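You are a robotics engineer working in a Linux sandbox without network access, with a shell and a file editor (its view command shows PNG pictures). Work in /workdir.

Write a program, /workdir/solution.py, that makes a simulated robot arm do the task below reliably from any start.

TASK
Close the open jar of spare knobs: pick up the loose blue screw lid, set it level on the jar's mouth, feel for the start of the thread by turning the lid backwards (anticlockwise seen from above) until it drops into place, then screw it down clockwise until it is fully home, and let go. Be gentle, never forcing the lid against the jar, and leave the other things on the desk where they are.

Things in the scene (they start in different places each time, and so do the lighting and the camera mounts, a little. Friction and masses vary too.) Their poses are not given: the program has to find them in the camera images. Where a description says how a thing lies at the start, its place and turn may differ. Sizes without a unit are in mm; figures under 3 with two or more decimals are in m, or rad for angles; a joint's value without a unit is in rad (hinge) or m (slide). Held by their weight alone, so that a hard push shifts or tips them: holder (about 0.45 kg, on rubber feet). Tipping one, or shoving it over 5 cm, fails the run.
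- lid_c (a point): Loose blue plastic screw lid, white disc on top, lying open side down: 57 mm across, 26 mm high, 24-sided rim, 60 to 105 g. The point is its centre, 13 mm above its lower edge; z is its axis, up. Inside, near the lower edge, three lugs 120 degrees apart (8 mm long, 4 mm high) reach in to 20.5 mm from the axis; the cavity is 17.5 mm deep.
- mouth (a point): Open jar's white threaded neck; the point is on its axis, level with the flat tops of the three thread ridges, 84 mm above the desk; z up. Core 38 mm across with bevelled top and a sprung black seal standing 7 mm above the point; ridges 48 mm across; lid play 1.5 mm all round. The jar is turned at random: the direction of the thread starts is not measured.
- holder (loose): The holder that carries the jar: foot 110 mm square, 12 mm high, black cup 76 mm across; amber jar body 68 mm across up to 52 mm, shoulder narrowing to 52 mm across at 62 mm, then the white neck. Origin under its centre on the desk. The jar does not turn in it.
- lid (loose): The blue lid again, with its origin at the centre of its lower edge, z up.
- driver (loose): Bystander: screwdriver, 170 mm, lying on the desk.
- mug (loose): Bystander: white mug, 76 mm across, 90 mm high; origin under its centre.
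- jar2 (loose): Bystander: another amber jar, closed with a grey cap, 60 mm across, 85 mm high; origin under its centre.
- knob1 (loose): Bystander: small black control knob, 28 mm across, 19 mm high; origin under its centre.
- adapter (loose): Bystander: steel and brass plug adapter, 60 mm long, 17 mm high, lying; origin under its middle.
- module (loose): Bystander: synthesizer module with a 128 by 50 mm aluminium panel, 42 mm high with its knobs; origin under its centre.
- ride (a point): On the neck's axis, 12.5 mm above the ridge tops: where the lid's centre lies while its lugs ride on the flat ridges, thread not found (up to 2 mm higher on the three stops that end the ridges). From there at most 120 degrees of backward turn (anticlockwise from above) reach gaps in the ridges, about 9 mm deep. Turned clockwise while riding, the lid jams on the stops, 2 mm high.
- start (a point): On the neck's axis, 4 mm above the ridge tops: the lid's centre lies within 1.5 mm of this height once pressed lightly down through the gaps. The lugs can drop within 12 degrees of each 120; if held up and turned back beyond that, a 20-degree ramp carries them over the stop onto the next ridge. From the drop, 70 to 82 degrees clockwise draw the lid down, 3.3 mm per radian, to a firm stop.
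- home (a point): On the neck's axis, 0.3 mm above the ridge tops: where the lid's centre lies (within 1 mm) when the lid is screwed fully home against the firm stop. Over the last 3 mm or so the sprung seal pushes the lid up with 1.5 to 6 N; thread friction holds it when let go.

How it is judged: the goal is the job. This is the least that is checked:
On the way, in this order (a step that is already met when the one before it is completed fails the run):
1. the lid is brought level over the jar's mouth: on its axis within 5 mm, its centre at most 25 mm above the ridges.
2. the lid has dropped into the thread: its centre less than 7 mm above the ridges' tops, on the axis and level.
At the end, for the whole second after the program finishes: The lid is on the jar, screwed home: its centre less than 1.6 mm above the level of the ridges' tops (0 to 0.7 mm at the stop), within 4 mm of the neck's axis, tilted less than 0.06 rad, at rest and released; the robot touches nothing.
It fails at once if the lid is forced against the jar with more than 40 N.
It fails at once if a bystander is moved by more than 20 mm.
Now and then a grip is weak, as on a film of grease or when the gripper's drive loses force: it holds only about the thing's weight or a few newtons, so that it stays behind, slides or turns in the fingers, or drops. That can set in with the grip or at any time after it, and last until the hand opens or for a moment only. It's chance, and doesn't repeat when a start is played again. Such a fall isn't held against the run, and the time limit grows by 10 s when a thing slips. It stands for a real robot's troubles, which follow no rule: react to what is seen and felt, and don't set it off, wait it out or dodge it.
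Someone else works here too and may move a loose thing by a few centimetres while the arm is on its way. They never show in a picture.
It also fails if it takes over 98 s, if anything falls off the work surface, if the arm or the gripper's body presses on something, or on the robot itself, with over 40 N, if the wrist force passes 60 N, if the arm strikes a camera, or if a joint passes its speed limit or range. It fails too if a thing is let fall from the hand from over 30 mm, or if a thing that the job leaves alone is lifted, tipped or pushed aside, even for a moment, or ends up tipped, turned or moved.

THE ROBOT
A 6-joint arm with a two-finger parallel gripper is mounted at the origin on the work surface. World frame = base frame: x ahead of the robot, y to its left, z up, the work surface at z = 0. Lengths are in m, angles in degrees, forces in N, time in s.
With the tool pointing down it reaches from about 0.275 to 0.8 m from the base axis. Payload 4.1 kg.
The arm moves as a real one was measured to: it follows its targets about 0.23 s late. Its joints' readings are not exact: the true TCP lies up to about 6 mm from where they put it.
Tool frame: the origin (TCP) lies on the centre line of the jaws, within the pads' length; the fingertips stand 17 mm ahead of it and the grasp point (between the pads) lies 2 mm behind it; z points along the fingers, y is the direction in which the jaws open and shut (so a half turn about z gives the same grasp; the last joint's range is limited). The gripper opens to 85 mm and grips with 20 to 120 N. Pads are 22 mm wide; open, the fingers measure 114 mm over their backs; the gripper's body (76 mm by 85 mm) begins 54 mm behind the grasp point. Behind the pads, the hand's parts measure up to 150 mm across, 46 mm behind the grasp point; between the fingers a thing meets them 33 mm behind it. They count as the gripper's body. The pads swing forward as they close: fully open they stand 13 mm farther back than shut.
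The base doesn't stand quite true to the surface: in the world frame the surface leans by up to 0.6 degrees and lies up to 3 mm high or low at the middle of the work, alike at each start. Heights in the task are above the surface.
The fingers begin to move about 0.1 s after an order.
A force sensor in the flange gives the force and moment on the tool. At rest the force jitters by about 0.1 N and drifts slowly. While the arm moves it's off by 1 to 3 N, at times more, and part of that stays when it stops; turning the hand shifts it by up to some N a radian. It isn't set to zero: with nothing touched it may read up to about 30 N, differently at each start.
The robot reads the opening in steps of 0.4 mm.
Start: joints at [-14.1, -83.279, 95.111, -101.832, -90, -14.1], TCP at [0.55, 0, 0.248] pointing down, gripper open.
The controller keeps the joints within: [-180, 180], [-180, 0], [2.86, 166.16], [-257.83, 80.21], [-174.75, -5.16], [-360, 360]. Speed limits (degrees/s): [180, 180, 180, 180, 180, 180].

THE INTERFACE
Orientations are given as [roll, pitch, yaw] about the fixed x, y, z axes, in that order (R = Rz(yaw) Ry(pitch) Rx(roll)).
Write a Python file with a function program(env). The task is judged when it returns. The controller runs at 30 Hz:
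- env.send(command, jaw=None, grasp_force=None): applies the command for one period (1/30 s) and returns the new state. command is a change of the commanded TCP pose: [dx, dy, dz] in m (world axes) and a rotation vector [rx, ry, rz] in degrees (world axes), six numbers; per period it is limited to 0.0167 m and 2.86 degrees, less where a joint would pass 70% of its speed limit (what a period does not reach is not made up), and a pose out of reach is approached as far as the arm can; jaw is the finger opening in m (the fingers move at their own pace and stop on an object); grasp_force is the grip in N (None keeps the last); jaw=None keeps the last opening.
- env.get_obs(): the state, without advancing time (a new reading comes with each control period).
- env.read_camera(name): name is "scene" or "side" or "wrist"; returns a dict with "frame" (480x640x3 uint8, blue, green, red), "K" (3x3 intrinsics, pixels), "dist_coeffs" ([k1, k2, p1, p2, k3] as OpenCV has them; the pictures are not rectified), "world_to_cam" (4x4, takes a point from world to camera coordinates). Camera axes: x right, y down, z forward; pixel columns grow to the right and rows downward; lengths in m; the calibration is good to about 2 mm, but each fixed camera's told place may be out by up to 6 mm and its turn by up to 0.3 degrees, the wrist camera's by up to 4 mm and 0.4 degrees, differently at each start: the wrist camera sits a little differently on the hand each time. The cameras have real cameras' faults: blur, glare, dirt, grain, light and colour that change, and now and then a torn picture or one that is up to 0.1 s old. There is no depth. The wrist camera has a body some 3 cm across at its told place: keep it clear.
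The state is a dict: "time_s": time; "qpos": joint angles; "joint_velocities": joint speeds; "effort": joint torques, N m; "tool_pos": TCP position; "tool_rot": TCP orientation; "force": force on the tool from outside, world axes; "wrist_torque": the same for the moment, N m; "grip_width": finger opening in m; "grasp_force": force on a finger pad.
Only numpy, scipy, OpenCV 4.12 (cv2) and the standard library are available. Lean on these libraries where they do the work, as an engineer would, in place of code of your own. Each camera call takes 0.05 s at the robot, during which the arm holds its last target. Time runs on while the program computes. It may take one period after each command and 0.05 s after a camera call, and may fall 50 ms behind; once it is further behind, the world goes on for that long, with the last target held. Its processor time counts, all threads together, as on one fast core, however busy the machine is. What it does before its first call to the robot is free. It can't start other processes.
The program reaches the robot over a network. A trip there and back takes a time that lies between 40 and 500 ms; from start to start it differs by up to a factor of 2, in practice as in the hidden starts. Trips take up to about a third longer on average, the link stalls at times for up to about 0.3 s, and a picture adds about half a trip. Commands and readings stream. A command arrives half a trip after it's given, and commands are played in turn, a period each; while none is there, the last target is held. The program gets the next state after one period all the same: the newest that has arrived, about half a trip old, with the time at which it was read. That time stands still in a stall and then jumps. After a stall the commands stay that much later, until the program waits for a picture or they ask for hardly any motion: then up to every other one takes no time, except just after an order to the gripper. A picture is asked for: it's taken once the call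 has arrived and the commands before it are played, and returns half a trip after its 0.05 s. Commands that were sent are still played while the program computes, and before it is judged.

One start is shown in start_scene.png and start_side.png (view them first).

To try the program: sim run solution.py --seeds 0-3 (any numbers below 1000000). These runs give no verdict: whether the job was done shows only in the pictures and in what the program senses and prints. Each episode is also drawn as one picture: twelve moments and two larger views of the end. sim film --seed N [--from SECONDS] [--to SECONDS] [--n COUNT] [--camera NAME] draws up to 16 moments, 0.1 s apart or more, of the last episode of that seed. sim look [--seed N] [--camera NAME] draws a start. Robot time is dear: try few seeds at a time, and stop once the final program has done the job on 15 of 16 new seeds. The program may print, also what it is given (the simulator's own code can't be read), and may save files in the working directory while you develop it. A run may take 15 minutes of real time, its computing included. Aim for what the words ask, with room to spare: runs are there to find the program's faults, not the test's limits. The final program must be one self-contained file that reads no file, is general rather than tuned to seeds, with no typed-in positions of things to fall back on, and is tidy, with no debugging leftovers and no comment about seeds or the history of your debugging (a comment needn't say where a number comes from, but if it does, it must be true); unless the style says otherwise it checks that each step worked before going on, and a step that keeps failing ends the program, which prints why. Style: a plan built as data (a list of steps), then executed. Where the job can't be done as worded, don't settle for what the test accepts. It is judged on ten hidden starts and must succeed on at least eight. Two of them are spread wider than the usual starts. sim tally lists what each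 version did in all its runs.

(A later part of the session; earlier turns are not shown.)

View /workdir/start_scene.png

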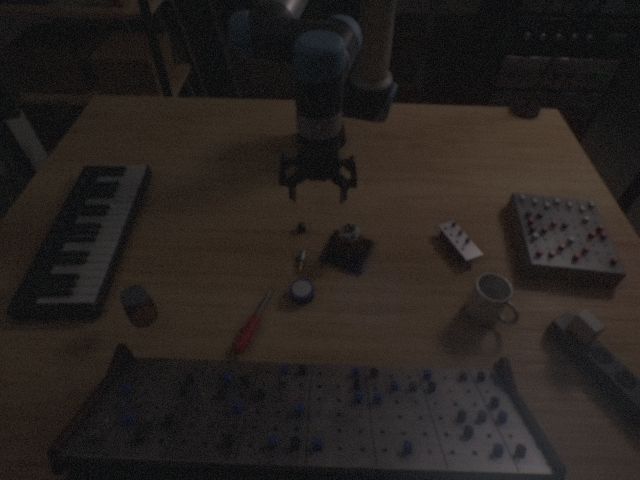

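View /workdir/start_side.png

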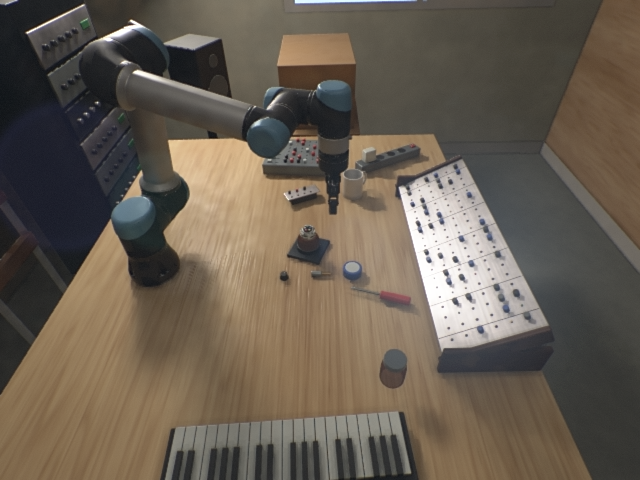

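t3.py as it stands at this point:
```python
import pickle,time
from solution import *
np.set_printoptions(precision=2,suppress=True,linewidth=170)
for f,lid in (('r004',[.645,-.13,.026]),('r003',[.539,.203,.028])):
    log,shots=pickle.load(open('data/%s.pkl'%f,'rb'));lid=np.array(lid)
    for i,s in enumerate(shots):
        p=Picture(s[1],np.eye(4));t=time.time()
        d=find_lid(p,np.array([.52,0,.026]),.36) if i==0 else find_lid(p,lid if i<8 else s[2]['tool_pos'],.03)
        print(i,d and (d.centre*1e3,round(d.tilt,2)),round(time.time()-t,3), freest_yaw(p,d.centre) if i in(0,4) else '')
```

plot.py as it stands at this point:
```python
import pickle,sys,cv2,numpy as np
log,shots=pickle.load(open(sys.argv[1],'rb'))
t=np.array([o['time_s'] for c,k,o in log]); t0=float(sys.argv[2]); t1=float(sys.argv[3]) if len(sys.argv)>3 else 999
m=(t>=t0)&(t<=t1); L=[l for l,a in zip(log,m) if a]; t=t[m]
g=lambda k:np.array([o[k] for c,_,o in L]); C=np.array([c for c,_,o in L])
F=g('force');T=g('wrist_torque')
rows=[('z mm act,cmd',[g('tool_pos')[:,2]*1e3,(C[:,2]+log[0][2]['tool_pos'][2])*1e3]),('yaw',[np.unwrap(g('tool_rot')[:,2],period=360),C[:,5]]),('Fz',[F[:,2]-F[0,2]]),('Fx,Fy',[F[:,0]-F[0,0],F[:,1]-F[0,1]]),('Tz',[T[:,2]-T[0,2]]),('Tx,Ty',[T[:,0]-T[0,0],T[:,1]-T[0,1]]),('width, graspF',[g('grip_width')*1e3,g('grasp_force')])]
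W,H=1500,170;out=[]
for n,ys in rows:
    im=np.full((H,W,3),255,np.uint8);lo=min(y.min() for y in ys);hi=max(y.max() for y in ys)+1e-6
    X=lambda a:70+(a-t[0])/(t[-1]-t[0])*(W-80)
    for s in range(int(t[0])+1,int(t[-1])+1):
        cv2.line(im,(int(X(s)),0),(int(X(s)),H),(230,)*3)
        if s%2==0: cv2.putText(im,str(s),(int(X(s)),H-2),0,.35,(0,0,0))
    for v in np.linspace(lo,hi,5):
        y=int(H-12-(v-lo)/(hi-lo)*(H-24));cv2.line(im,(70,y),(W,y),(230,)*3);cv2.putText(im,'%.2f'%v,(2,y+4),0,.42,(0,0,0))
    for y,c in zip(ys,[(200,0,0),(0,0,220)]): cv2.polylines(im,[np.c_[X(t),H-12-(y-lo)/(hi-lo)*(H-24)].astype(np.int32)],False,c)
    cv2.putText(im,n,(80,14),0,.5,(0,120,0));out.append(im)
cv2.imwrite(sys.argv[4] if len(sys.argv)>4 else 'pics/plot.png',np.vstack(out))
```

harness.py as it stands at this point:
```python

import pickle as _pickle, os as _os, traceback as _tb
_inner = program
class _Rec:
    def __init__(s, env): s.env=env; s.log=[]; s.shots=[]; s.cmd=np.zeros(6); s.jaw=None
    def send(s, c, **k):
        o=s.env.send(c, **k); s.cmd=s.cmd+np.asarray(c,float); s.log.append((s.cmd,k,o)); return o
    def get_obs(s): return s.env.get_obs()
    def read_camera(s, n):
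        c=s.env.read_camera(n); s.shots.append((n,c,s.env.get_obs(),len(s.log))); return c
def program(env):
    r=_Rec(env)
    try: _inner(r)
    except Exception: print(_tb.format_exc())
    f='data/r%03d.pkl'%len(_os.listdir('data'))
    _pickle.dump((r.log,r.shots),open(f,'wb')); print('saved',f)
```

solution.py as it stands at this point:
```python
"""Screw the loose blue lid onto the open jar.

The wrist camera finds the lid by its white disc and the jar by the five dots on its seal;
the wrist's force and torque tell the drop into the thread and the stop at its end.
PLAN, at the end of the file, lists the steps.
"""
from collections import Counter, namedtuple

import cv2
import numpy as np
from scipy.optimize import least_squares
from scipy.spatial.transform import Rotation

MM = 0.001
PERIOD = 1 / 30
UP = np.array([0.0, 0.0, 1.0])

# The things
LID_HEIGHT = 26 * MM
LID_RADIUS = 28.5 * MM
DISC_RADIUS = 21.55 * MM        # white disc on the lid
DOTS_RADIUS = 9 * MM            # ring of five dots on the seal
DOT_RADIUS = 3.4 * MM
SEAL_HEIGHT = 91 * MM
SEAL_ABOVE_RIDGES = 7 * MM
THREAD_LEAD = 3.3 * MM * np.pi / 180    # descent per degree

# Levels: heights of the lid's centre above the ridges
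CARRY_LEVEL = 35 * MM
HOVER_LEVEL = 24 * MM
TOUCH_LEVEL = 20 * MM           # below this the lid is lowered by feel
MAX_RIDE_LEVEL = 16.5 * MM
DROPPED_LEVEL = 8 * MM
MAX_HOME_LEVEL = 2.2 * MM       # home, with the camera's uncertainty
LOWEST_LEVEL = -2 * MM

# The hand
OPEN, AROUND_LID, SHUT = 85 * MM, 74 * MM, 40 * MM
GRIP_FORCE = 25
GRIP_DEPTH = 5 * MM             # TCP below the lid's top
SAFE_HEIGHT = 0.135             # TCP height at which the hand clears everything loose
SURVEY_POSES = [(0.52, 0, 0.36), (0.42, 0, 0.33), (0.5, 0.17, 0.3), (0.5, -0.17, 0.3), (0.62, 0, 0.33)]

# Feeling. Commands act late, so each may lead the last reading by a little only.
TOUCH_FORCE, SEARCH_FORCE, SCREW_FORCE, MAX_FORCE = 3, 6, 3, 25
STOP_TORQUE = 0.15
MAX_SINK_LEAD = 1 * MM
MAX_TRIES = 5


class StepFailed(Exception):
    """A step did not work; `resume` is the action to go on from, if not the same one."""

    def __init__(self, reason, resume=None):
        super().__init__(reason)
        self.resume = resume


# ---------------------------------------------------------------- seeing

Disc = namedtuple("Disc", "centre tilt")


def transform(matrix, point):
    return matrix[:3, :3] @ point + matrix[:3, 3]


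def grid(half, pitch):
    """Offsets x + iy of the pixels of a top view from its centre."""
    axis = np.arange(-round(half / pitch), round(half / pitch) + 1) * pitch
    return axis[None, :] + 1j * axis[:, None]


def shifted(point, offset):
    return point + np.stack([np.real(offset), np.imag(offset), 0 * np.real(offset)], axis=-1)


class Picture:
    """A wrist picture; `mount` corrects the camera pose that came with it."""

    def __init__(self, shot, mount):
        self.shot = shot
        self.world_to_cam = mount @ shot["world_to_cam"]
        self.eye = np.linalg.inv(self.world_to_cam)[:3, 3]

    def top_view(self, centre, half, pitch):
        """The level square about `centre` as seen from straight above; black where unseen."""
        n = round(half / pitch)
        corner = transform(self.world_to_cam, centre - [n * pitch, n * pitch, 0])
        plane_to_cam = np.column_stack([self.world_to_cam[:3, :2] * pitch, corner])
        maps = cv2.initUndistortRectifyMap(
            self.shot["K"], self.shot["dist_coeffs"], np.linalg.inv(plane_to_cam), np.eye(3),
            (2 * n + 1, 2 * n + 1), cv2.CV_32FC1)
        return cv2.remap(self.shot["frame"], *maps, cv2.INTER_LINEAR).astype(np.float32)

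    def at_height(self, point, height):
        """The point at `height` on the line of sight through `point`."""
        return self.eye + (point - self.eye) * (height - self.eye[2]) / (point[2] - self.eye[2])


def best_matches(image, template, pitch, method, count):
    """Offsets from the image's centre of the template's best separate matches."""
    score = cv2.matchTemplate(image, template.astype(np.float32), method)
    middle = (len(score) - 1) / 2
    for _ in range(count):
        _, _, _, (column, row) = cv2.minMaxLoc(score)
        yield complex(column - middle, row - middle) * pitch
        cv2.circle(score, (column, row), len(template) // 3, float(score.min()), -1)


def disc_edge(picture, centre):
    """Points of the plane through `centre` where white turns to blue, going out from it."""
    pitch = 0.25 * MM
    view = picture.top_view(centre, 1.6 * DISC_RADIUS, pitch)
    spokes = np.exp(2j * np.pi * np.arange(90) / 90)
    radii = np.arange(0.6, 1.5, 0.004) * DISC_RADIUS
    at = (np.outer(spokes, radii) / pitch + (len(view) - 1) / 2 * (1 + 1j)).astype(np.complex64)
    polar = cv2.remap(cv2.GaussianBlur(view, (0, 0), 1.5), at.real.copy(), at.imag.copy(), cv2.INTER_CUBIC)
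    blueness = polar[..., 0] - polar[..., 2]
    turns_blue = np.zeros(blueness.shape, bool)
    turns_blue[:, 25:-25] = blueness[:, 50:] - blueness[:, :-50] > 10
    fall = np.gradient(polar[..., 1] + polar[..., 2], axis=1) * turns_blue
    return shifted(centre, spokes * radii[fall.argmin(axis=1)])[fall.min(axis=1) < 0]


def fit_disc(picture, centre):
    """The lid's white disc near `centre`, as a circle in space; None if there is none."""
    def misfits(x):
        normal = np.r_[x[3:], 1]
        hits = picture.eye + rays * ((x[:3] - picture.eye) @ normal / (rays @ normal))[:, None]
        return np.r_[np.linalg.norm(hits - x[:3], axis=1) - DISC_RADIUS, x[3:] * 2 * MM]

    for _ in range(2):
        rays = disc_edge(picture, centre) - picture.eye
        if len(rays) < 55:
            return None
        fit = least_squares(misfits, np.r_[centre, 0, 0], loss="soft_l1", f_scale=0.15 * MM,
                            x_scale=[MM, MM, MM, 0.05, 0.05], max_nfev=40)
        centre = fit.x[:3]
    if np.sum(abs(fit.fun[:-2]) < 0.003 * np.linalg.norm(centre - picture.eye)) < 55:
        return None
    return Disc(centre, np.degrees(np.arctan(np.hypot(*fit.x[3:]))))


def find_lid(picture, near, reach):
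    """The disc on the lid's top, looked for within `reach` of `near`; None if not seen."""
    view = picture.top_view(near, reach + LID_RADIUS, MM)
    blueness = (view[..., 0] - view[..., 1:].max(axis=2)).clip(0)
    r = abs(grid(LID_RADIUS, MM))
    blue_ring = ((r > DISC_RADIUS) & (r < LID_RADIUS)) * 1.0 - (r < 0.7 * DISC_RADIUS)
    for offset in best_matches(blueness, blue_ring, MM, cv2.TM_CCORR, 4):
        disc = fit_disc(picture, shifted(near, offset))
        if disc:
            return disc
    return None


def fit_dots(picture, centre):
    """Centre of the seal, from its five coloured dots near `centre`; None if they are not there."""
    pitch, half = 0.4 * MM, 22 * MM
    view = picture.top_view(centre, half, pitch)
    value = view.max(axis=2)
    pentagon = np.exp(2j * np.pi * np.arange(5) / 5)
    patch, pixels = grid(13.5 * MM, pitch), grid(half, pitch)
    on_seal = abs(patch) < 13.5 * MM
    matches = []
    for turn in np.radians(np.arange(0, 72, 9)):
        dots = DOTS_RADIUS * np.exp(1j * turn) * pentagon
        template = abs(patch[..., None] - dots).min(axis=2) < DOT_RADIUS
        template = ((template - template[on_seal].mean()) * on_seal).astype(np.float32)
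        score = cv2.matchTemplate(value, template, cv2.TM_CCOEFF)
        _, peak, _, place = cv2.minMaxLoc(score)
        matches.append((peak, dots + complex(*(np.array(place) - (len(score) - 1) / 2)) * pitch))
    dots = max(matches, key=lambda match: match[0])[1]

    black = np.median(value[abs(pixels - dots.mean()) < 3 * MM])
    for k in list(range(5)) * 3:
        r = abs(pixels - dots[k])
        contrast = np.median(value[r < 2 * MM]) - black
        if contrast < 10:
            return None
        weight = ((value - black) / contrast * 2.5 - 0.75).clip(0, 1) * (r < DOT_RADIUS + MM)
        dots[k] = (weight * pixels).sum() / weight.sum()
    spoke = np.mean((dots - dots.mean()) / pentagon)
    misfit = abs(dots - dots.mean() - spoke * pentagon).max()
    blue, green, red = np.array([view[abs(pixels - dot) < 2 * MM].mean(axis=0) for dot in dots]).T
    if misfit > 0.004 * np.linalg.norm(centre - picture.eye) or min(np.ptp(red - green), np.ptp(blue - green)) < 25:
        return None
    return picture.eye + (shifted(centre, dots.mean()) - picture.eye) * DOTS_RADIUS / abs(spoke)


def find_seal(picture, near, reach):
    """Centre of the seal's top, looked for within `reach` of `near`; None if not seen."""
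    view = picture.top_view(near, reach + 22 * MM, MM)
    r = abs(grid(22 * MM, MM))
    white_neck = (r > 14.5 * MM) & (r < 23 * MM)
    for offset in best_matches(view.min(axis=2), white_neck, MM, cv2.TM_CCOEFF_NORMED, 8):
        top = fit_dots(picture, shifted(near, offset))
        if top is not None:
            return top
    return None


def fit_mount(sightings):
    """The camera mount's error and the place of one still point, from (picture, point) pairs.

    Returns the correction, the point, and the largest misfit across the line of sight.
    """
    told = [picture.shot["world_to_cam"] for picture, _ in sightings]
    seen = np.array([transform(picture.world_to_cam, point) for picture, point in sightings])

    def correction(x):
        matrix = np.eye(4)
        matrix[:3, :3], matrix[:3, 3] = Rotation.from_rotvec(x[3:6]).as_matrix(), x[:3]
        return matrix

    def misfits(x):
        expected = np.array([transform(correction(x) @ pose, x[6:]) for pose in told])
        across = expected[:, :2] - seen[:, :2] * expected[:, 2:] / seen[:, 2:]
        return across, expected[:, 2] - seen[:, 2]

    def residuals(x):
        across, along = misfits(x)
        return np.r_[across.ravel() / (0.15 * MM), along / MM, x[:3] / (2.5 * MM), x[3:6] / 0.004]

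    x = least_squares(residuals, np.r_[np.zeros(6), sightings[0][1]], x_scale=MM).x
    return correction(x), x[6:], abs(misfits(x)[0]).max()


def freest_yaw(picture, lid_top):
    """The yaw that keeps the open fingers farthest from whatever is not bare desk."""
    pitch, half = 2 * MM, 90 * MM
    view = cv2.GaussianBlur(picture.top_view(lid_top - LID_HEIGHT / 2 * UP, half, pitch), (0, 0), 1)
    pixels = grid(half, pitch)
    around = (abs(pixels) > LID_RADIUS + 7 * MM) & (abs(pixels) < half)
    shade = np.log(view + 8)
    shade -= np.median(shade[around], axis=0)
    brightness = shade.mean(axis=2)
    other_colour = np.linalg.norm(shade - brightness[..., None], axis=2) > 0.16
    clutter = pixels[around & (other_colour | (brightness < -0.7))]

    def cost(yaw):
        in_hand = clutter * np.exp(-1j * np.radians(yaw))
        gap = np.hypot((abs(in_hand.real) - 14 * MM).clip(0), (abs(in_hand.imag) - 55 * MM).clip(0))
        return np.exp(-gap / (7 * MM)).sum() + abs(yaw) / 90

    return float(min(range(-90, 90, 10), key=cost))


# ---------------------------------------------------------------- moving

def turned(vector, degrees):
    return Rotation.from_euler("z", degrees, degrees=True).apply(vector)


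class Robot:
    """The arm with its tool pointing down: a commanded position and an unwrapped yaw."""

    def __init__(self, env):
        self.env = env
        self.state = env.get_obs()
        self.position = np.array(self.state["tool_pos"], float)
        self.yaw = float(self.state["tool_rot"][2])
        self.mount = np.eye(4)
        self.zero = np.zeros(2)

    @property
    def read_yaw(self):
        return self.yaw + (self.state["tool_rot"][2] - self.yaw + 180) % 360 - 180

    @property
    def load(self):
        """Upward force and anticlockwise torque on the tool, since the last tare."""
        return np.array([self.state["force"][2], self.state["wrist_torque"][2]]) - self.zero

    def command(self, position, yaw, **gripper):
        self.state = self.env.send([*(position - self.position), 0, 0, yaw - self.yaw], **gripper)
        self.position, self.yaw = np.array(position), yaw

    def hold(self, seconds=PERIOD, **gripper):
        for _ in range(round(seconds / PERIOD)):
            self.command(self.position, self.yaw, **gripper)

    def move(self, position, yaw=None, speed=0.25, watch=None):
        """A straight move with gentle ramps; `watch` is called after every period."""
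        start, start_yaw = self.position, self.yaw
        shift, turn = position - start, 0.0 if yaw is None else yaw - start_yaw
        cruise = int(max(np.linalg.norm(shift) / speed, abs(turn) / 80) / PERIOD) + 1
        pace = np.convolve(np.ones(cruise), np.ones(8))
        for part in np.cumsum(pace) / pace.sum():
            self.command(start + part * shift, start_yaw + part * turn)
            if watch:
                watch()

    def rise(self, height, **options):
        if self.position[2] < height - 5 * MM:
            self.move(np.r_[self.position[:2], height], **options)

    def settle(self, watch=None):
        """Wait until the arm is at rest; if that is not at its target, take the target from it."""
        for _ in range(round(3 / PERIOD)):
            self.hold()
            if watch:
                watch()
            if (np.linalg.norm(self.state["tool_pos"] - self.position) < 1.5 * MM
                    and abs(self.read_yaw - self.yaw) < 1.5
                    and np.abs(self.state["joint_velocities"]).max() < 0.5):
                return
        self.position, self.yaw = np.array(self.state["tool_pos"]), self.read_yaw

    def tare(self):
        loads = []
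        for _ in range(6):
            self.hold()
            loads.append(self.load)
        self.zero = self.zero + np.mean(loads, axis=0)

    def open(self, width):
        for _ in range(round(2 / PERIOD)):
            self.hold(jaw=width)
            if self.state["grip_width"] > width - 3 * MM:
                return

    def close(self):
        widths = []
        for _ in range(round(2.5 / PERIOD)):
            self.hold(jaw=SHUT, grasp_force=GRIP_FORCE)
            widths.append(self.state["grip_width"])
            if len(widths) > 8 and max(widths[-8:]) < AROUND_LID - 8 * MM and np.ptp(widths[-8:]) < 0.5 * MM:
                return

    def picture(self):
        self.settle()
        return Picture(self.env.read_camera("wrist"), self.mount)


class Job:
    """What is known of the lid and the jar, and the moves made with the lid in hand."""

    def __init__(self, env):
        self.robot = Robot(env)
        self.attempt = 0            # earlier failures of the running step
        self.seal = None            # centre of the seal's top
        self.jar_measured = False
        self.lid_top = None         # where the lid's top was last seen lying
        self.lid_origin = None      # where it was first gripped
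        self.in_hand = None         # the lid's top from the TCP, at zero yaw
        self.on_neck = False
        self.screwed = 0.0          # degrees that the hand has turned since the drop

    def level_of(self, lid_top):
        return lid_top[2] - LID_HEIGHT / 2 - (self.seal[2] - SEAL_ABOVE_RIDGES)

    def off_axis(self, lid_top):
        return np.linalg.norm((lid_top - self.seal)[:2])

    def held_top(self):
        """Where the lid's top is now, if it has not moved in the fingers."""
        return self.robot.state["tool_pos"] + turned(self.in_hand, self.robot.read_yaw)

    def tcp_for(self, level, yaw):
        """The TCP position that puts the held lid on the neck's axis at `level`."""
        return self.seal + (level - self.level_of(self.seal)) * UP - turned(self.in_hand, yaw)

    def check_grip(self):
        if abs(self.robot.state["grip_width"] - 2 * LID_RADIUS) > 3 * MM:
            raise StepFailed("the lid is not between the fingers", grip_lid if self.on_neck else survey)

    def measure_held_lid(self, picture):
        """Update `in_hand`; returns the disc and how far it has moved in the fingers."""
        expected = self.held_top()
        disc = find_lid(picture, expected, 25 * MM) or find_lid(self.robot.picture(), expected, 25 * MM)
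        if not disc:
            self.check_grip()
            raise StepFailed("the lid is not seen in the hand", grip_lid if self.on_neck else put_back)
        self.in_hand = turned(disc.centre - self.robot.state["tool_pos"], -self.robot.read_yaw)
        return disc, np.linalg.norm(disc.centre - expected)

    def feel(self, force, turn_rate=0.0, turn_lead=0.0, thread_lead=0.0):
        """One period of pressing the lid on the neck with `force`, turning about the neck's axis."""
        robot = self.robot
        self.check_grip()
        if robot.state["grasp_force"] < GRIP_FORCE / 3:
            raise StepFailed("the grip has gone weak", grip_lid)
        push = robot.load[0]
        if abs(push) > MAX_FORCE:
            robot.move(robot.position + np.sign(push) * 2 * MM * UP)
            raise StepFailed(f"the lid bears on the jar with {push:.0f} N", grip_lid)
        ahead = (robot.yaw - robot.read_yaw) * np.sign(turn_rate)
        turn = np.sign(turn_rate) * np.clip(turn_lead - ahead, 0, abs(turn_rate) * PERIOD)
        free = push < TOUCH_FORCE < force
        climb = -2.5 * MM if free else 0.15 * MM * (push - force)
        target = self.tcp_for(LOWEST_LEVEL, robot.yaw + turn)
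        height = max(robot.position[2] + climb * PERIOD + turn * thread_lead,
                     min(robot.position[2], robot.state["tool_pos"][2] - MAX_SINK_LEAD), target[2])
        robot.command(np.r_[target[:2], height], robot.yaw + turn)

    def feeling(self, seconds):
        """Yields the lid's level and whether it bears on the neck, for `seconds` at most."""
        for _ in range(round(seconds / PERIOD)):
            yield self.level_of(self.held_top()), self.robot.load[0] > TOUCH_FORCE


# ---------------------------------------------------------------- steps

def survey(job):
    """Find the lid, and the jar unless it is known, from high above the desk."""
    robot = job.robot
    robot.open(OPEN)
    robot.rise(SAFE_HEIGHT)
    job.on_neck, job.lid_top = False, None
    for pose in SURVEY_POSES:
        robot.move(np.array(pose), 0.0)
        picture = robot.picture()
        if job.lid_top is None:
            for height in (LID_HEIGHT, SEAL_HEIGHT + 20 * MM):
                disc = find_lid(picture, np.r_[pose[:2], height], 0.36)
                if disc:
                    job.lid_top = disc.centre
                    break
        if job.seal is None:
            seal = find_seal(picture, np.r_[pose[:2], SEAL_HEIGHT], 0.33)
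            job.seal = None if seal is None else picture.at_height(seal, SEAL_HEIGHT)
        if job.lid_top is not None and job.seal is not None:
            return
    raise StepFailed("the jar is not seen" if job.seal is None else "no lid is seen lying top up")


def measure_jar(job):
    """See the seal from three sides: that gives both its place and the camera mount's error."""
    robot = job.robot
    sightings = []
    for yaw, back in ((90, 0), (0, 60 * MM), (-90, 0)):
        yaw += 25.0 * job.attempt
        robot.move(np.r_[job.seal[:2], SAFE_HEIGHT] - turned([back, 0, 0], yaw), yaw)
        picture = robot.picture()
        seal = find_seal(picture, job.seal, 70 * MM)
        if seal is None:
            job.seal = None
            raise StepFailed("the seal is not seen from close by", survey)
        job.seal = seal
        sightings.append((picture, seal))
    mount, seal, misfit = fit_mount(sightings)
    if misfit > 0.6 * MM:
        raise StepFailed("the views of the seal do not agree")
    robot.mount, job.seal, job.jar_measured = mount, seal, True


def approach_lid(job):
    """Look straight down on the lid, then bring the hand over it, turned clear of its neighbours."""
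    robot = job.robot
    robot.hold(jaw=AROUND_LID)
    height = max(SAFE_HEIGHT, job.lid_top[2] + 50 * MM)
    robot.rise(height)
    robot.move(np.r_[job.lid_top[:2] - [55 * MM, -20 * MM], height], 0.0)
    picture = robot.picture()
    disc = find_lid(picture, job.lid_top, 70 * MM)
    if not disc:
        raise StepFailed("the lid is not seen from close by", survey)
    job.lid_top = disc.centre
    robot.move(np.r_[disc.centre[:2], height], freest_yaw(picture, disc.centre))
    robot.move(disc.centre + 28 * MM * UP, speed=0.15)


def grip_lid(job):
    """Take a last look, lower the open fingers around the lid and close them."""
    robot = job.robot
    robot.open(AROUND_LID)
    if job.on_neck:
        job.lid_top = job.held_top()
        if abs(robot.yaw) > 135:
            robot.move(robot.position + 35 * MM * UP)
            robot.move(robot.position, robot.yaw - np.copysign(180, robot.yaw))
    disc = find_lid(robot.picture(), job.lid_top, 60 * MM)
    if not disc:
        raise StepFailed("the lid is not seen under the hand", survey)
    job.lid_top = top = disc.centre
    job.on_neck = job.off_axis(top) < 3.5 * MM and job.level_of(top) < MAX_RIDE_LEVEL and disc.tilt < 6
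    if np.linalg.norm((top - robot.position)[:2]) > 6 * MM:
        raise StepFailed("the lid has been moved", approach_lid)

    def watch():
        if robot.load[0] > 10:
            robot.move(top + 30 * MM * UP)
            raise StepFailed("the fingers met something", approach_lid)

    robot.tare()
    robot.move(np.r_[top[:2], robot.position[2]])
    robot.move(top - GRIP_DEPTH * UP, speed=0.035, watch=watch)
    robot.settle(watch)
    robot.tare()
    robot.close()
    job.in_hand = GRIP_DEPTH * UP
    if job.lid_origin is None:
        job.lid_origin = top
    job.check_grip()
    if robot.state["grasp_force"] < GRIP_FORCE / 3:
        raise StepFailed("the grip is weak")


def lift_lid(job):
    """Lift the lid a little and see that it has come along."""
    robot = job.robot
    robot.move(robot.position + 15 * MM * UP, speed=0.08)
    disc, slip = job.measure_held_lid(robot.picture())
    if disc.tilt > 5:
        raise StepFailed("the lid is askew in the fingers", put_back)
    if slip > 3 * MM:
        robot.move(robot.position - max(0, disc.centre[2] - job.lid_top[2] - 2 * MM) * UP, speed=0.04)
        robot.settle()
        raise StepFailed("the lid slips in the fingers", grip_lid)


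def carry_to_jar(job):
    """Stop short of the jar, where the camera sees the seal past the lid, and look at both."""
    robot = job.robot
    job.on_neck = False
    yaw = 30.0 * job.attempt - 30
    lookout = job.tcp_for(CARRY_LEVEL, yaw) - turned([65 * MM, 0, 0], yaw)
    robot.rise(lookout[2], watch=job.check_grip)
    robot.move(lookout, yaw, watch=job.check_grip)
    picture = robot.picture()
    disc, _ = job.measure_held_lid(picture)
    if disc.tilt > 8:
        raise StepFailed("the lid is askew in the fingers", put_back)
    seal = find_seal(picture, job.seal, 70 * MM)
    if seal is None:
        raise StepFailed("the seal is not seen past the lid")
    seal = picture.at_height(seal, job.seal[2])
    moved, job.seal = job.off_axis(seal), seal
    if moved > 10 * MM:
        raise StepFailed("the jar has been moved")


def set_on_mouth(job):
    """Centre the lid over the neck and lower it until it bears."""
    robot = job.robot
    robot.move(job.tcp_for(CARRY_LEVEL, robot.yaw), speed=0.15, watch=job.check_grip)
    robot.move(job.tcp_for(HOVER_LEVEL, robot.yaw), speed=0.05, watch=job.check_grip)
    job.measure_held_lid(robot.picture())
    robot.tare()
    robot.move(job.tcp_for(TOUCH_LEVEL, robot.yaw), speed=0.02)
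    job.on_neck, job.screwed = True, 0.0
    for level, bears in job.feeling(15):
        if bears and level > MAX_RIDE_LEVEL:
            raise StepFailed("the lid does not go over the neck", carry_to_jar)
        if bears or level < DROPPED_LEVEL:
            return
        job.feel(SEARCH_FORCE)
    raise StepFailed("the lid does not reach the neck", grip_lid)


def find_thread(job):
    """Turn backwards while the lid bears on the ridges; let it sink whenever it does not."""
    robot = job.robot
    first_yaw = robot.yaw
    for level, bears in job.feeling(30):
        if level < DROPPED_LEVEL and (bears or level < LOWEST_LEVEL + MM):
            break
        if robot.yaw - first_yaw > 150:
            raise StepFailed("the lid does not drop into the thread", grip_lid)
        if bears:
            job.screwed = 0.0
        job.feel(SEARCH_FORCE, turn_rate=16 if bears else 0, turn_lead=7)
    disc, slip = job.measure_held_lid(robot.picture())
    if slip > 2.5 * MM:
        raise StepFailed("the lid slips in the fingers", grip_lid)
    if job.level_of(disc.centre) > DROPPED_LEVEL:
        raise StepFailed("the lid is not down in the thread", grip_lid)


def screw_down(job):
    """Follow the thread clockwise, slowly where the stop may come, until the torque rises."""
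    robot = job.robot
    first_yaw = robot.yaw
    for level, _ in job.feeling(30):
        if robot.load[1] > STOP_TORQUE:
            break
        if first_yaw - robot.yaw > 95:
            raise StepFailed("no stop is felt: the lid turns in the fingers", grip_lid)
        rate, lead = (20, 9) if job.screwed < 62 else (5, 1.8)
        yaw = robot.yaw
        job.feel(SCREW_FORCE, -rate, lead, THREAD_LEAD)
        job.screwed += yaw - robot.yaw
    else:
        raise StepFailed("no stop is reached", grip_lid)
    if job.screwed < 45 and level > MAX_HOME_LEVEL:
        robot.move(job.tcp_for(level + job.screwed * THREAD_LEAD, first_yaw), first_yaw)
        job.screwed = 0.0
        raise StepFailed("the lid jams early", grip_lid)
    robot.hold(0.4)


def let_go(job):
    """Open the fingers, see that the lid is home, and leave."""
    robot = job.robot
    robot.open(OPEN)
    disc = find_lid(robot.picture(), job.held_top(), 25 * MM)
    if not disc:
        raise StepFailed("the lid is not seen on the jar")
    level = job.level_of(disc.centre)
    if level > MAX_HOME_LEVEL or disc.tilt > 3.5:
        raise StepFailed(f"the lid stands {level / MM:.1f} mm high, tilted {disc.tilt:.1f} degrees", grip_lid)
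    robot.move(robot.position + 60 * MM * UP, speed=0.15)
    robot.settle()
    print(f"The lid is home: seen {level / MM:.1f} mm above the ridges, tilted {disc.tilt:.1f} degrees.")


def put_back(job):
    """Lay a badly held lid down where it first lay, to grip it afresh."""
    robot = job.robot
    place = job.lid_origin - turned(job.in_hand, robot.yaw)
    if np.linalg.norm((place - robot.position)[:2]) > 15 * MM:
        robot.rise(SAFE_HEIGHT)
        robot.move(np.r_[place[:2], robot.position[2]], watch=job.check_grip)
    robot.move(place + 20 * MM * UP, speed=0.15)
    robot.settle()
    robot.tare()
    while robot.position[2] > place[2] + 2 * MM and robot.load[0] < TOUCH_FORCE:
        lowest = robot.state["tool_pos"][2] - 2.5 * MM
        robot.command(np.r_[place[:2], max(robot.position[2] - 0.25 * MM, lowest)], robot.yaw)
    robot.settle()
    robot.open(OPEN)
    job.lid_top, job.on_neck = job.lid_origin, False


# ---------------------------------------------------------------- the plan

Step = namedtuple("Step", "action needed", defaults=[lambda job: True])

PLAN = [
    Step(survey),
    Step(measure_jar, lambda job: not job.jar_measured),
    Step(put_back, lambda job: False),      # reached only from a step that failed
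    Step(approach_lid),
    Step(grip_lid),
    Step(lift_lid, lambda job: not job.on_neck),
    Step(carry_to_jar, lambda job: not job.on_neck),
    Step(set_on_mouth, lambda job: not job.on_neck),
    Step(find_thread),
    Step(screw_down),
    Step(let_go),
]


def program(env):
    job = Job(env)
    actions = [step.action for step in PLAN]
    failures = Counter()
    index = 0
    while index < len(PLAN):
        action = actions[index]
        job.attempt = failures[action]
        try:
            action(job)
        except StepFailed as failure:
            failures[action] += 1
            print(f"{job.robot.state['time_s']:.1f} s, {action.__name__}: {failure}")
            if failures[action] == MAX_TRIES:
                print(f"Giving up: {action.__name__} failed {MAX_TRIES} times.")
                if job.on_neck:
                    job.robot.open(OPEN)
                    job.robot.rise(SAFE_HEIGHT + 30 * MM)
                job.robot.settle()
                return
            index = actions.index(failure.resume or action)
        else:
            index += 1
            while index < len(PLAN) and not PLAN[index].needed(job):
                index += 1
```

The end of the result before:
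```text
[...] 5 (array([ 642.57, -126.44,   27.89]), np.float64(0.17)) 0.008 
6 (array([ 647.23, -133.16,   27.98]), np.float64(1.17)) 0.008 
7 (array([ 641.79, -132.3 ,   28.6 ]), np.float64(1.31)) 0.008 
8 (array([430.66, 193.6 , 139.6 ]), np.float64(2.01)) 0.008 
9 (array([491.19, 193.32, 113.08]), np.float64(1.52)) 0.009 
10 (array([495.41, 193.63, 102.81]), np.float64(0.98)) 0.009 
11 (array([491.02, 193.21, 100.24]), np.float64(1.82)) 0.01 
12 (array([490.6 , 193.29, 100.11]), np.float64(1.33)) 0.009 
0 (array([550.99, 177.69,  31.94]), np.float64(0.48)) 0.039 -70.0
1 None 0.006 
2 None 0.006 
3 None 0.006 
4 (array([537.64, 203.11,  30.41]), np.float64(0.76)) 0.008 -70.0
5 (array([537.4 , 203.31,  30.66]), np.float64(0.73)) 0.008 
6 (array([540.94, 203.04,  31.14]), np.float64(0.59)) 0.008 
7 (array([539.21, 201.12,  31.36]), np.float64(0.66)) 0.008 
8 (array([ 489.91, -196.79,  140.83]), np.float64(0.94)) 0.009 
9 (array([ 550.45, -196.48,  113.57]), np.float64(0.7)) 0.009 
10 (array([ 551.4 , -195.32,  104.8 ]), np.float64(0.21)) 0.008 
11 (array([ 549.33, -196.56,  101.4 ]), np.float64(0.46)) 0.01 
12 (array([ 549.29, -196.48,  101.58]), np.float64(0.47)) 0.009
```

```bash
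cd /workdir; python3 - <<'E'
s=open('solution.py').read()
a=s.index("def fit_disc");b=s.index("def find_lid")
s=s[:a]+'''def fit_disc(picture, centre):
    """The lid's white disc near `centre`, as a circle in space; None if there is none."""
    def misfits(x):
        normal = np.r_[x[3:], 1] if len(x) > 3 else UP
        hits = picture.eye + rays * ((x[:3] - picture.eye) @ normal / (rays @ normal))[:, None]
        return np.r_[np.linalg.norm(hits - x[:3], axis=1) - DISC_RADIUS, x[3:] * 2 * MM]

    def solve(x):
        return least_squares(misfits, x, loss="soft_l1", f_scale=0.15 * MM, x_scale="jac", max_nfev=40)

    for _ in range(2):
        rays = disc_edge(picture, centre) - picture.eye
        if len(rays) < 55:
            return None
        fit = solve(np.r_[centre, 0, 0])
        centre = fit.x[:3]
    if np.sum(abs(fit.fun[:-2]) < 0.003 * np.linalg.norm(centre - picture.eye)) < 55:
        return None
    tilt = np.degrees(np.arctan(np.hypot(*fit.x[3:])))
    # A small tilt is mostly noise, and the centre comes out better without it.
    return Disc(solve(centre).x if tilt < 3.5 else centre, tilt)


'''+s[b:]
s=s.replace("disc.tilt > 3.5:","disc.tilt > 5:")
open('solution.py','w').write(s)
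h=open('harness.py').read()
h=h.replace("_inner = program\n",'''_inner = program
def _wrap(st):
    import sys
    return st
_sf=Job.measure_held_lid
def _m(job,p):
    d,s=_sf(job,p); print('   %.1f held: in_hand'%job.robot.state['time_s'],(job.in_hand*1e3).round(1),'slip %.1f tilt %.1f level %.1f offaxis %.1f'%(s*1e3,d.tilt,job.level_of(d.centre)*1e3,job.off_axis(d.centre)*1e3)); return d,s
Job.measure_held_lid=_m
_fm=fit_mount
def fit_mount(s):
    r=_fm(s); print('   mount',(r[0][:3,3]*1e3).round(1),'seal',(r[1]*1e3).round(1),'misfit %.2f'%(r[2]*1e3)); return r
''')
h=h.replace("    f='data/r%03d.pkl'%len(_os.listdir('data'))","    print('   maxTz %.2f'%(max(o['wrist_torque'][2] for c,k,o in r.log)-r.log[0][2]['wrist_torque'][2]))\n    f='data/r%03d_%d.pkl'%(len(_os.listdir('data')),len(r.log))")
open('harness.py','w').write(h)
E
python3 t3.py | sed -n '9,13p'; cat solution.py harness.py > dev.py; sim run dev.py --seeds 4-7
```

```text
8 (array([430.28, 193.64, 138.86]), np.float64(2.01)) 0.01 
9 (array([491.13, 193.24, 113.03]), np.float64(1.52)) 0.011 
10 (array([495.48, 193.63, 102.87]), np.float64(0.98)) 0.009 
11 (array([490.72, 193.2 ,  99.67]), np.float64(1.82)) 0.01 
12 (array([490.38, 193.26,  99.7 ]), np.float64(1.33)) 0.012 
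seed 4: ran (44.66 s, 0.08 s of it while the program computed)
  peaks (forces smoothed over 0.04 s; joint_speed as a share of its limit): {'wrist_N': 10.08, 'joint_speed': 0.56}
  printed:
       mount [ 1.4 -0.4 -0.1] seal [565.3 137.7  92. ] misfit 0.09
       17.9 held: in_hand [0.  0.2 4.9] slip 0.2 tilt 0.7 level -58.2 offaxis 256.5
       21.0 held: in_hand [-0.1  0.2  4.9] slip 0.1 tilt 0.9 level 35.0 offaxis 64.9
       22.8 held: in_hand [0.1 0.1 4.6] slip 0.4 tilt 0.7 level 24.0 offaxis 0.2
       32.7 held: in_hand [0.2 0.  4.7] slip 0.2 tilt 0.5 level 2.9 offaxis 0.2
    The lid is home: seen 0.6 mm above the ridges, tilted 0.7 degrees.
       maxTz 0.61
    saved data/r005_1208.pkl
seed 5: ran (56.73 s, 0.1 s of it while the program computed)
  peaks (forces smoothed over 0.04 s; joint_speed as a share of its limit): {'wrist_N': 12.62, 'joint_speed': 0.49}
  printed:
       mount [ 2.6 -2.2 -0.6] seal [ 404.  -226.8   90.5] misfit 0.07
       18.7 held: in_hand [-0.1  0.1  5.1] slip 0.2 tilt 0.3 level -54.1 offaxis 462.1
       22.4 held: in_hand [-0.2 -0.1  4.9] slip 0.4 tilt 1.2 level 34.7 offaxis 65.1
       24.4 held: in_hand [-0.1  0.1  4.7] slip 0.3 tilt 1.2 level 24.1 offaxis 0.2
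       35.0 held: in_hand [0.2 0.1 5.2] slip 0.5 tilt 1.8 level 3.6 offaxis 0.3
    35.5 s, screw_down: the lid jams early
       37.7 held: in_hand [0.1 0.1 4.9] slip 0.2 tilt 3.2 level 3.5 offaxis 0.3
    49.3 s, screw_down: no stop is felt: the lid turns in the fingers
       51.8 held: in_hand [0.  0.  4.8] slip 0.2 tilt 0.5 level 0.3 offaxis 0.1
    The lid is home: seen 0.5 mm above the ridges, tilted 0.5 degrees.
       maxTz 0.34
    saved data/r007_1540.pkl
seed 6: ran (53.24 s, 0.1 s of it while the program computed)
  peaks (forces smoothed over 0.04 s; joint_speed as a share of its limit): {'wrist_N': 19.64, 'joint_speed': 0.54}
  printed:
       mount [2.5 0.6 0.2] seal [614.2 233.   99.3] misfit 0.17
       18.4 held: in_hand [0.2 0.  5.1] slip 0.3 tilt 0.8 level -59.4 offaxis 309.5
       21.8 held: in_hand [-0.1  0.1  4.8] slip 0.4 tilt 0.6 level 34.6 offaxis 65.2
       23.7 held: in_hand [ 0.1 -0.   4.4] slip 0.4 tilt 0.1 level 23.9 offaxis 0.2
       41.4 held: in_hand [0.3 0.1 4.4] slip 0.2 tilt 0.7 level 2.6 offaxis 0.3
    The lid is home: seen -0.2 mm above the ridges, tilted 0.4 degrees.
       maxTz 0.51
    saved data/r006_1470.pkl
seed 7: ran (64.78 s, 0.1 s of it while the program computed)
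  peaks (forces smoothed over 0.04 s; joint_speed as a share of its limit): {'wrist_N': 20.32, 'joint_speed': 0.47}
  printed:
       mount [0.5 0.5 0.1] seal [ 580.8 -100.2   95.1] misfit 0.06
       19.1 held: in_hand [-0.1  0.1  4.8] slip 0.3 tilt 0.6 level -56.5 offaxis 414.0
       22.5 held: in_hand [ 0.1 -0.2  4.6] slip 0.5 tilt 0.7 level 34.7 offaxis 65.1
       24.6 held: in_hand [-0.1  0.2  4.4] slip 0.5 tilt 0.8 level 24.0 offaxis 0.5
       42.4 held: in_hand [0.2 0.1 4.5] slip 0.3 tilt 0.2 level 3.1 offaxis 0.3
    43.1 s, screw_down: the lid jams early
       46.1 held: in_hand [ 0.  -0.   4.7] slip 0.3 tilt 1.3 level 2.7 offaxis 0.2
    50.8 s, screw_down: the grip has gone weak
    53.4 s, find_thread: the grip has gone weak
       56.5 held: in_hand [0.1 0.2 4.3] slip 0.7 tilt 1.4 level -0.3 offaxis 0.3
    The lid is home: seen 0.1 mm above the ridges, tilted 0.4 degrees.
       maxTz 0.49
    saved data/r008_1737.pkl
seed 4 drawn, picture: /workdir/pics/film_10_4.png
seed 5 drawn, picture: /workdir/pics/film_10_5.png
seed 6 drawn, picture: /workdir/pics/film_10_6.png
seed 7 drawn, picture: /workdir/pics/film_10_7.png
4 run
```

```bash
cd /workdir; python3 plot.py data/r007_*.pkl 24 99 pics/a.png;python3 plot.py data/r008_*.pkl 24 99 pics/b.png; python3 plot.py data/r006_*.pkl 24 99 pics/c.png
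```

View /workdir/pics/a.png

View /workdir/pics/b.png

View /workdir/pics/c.png

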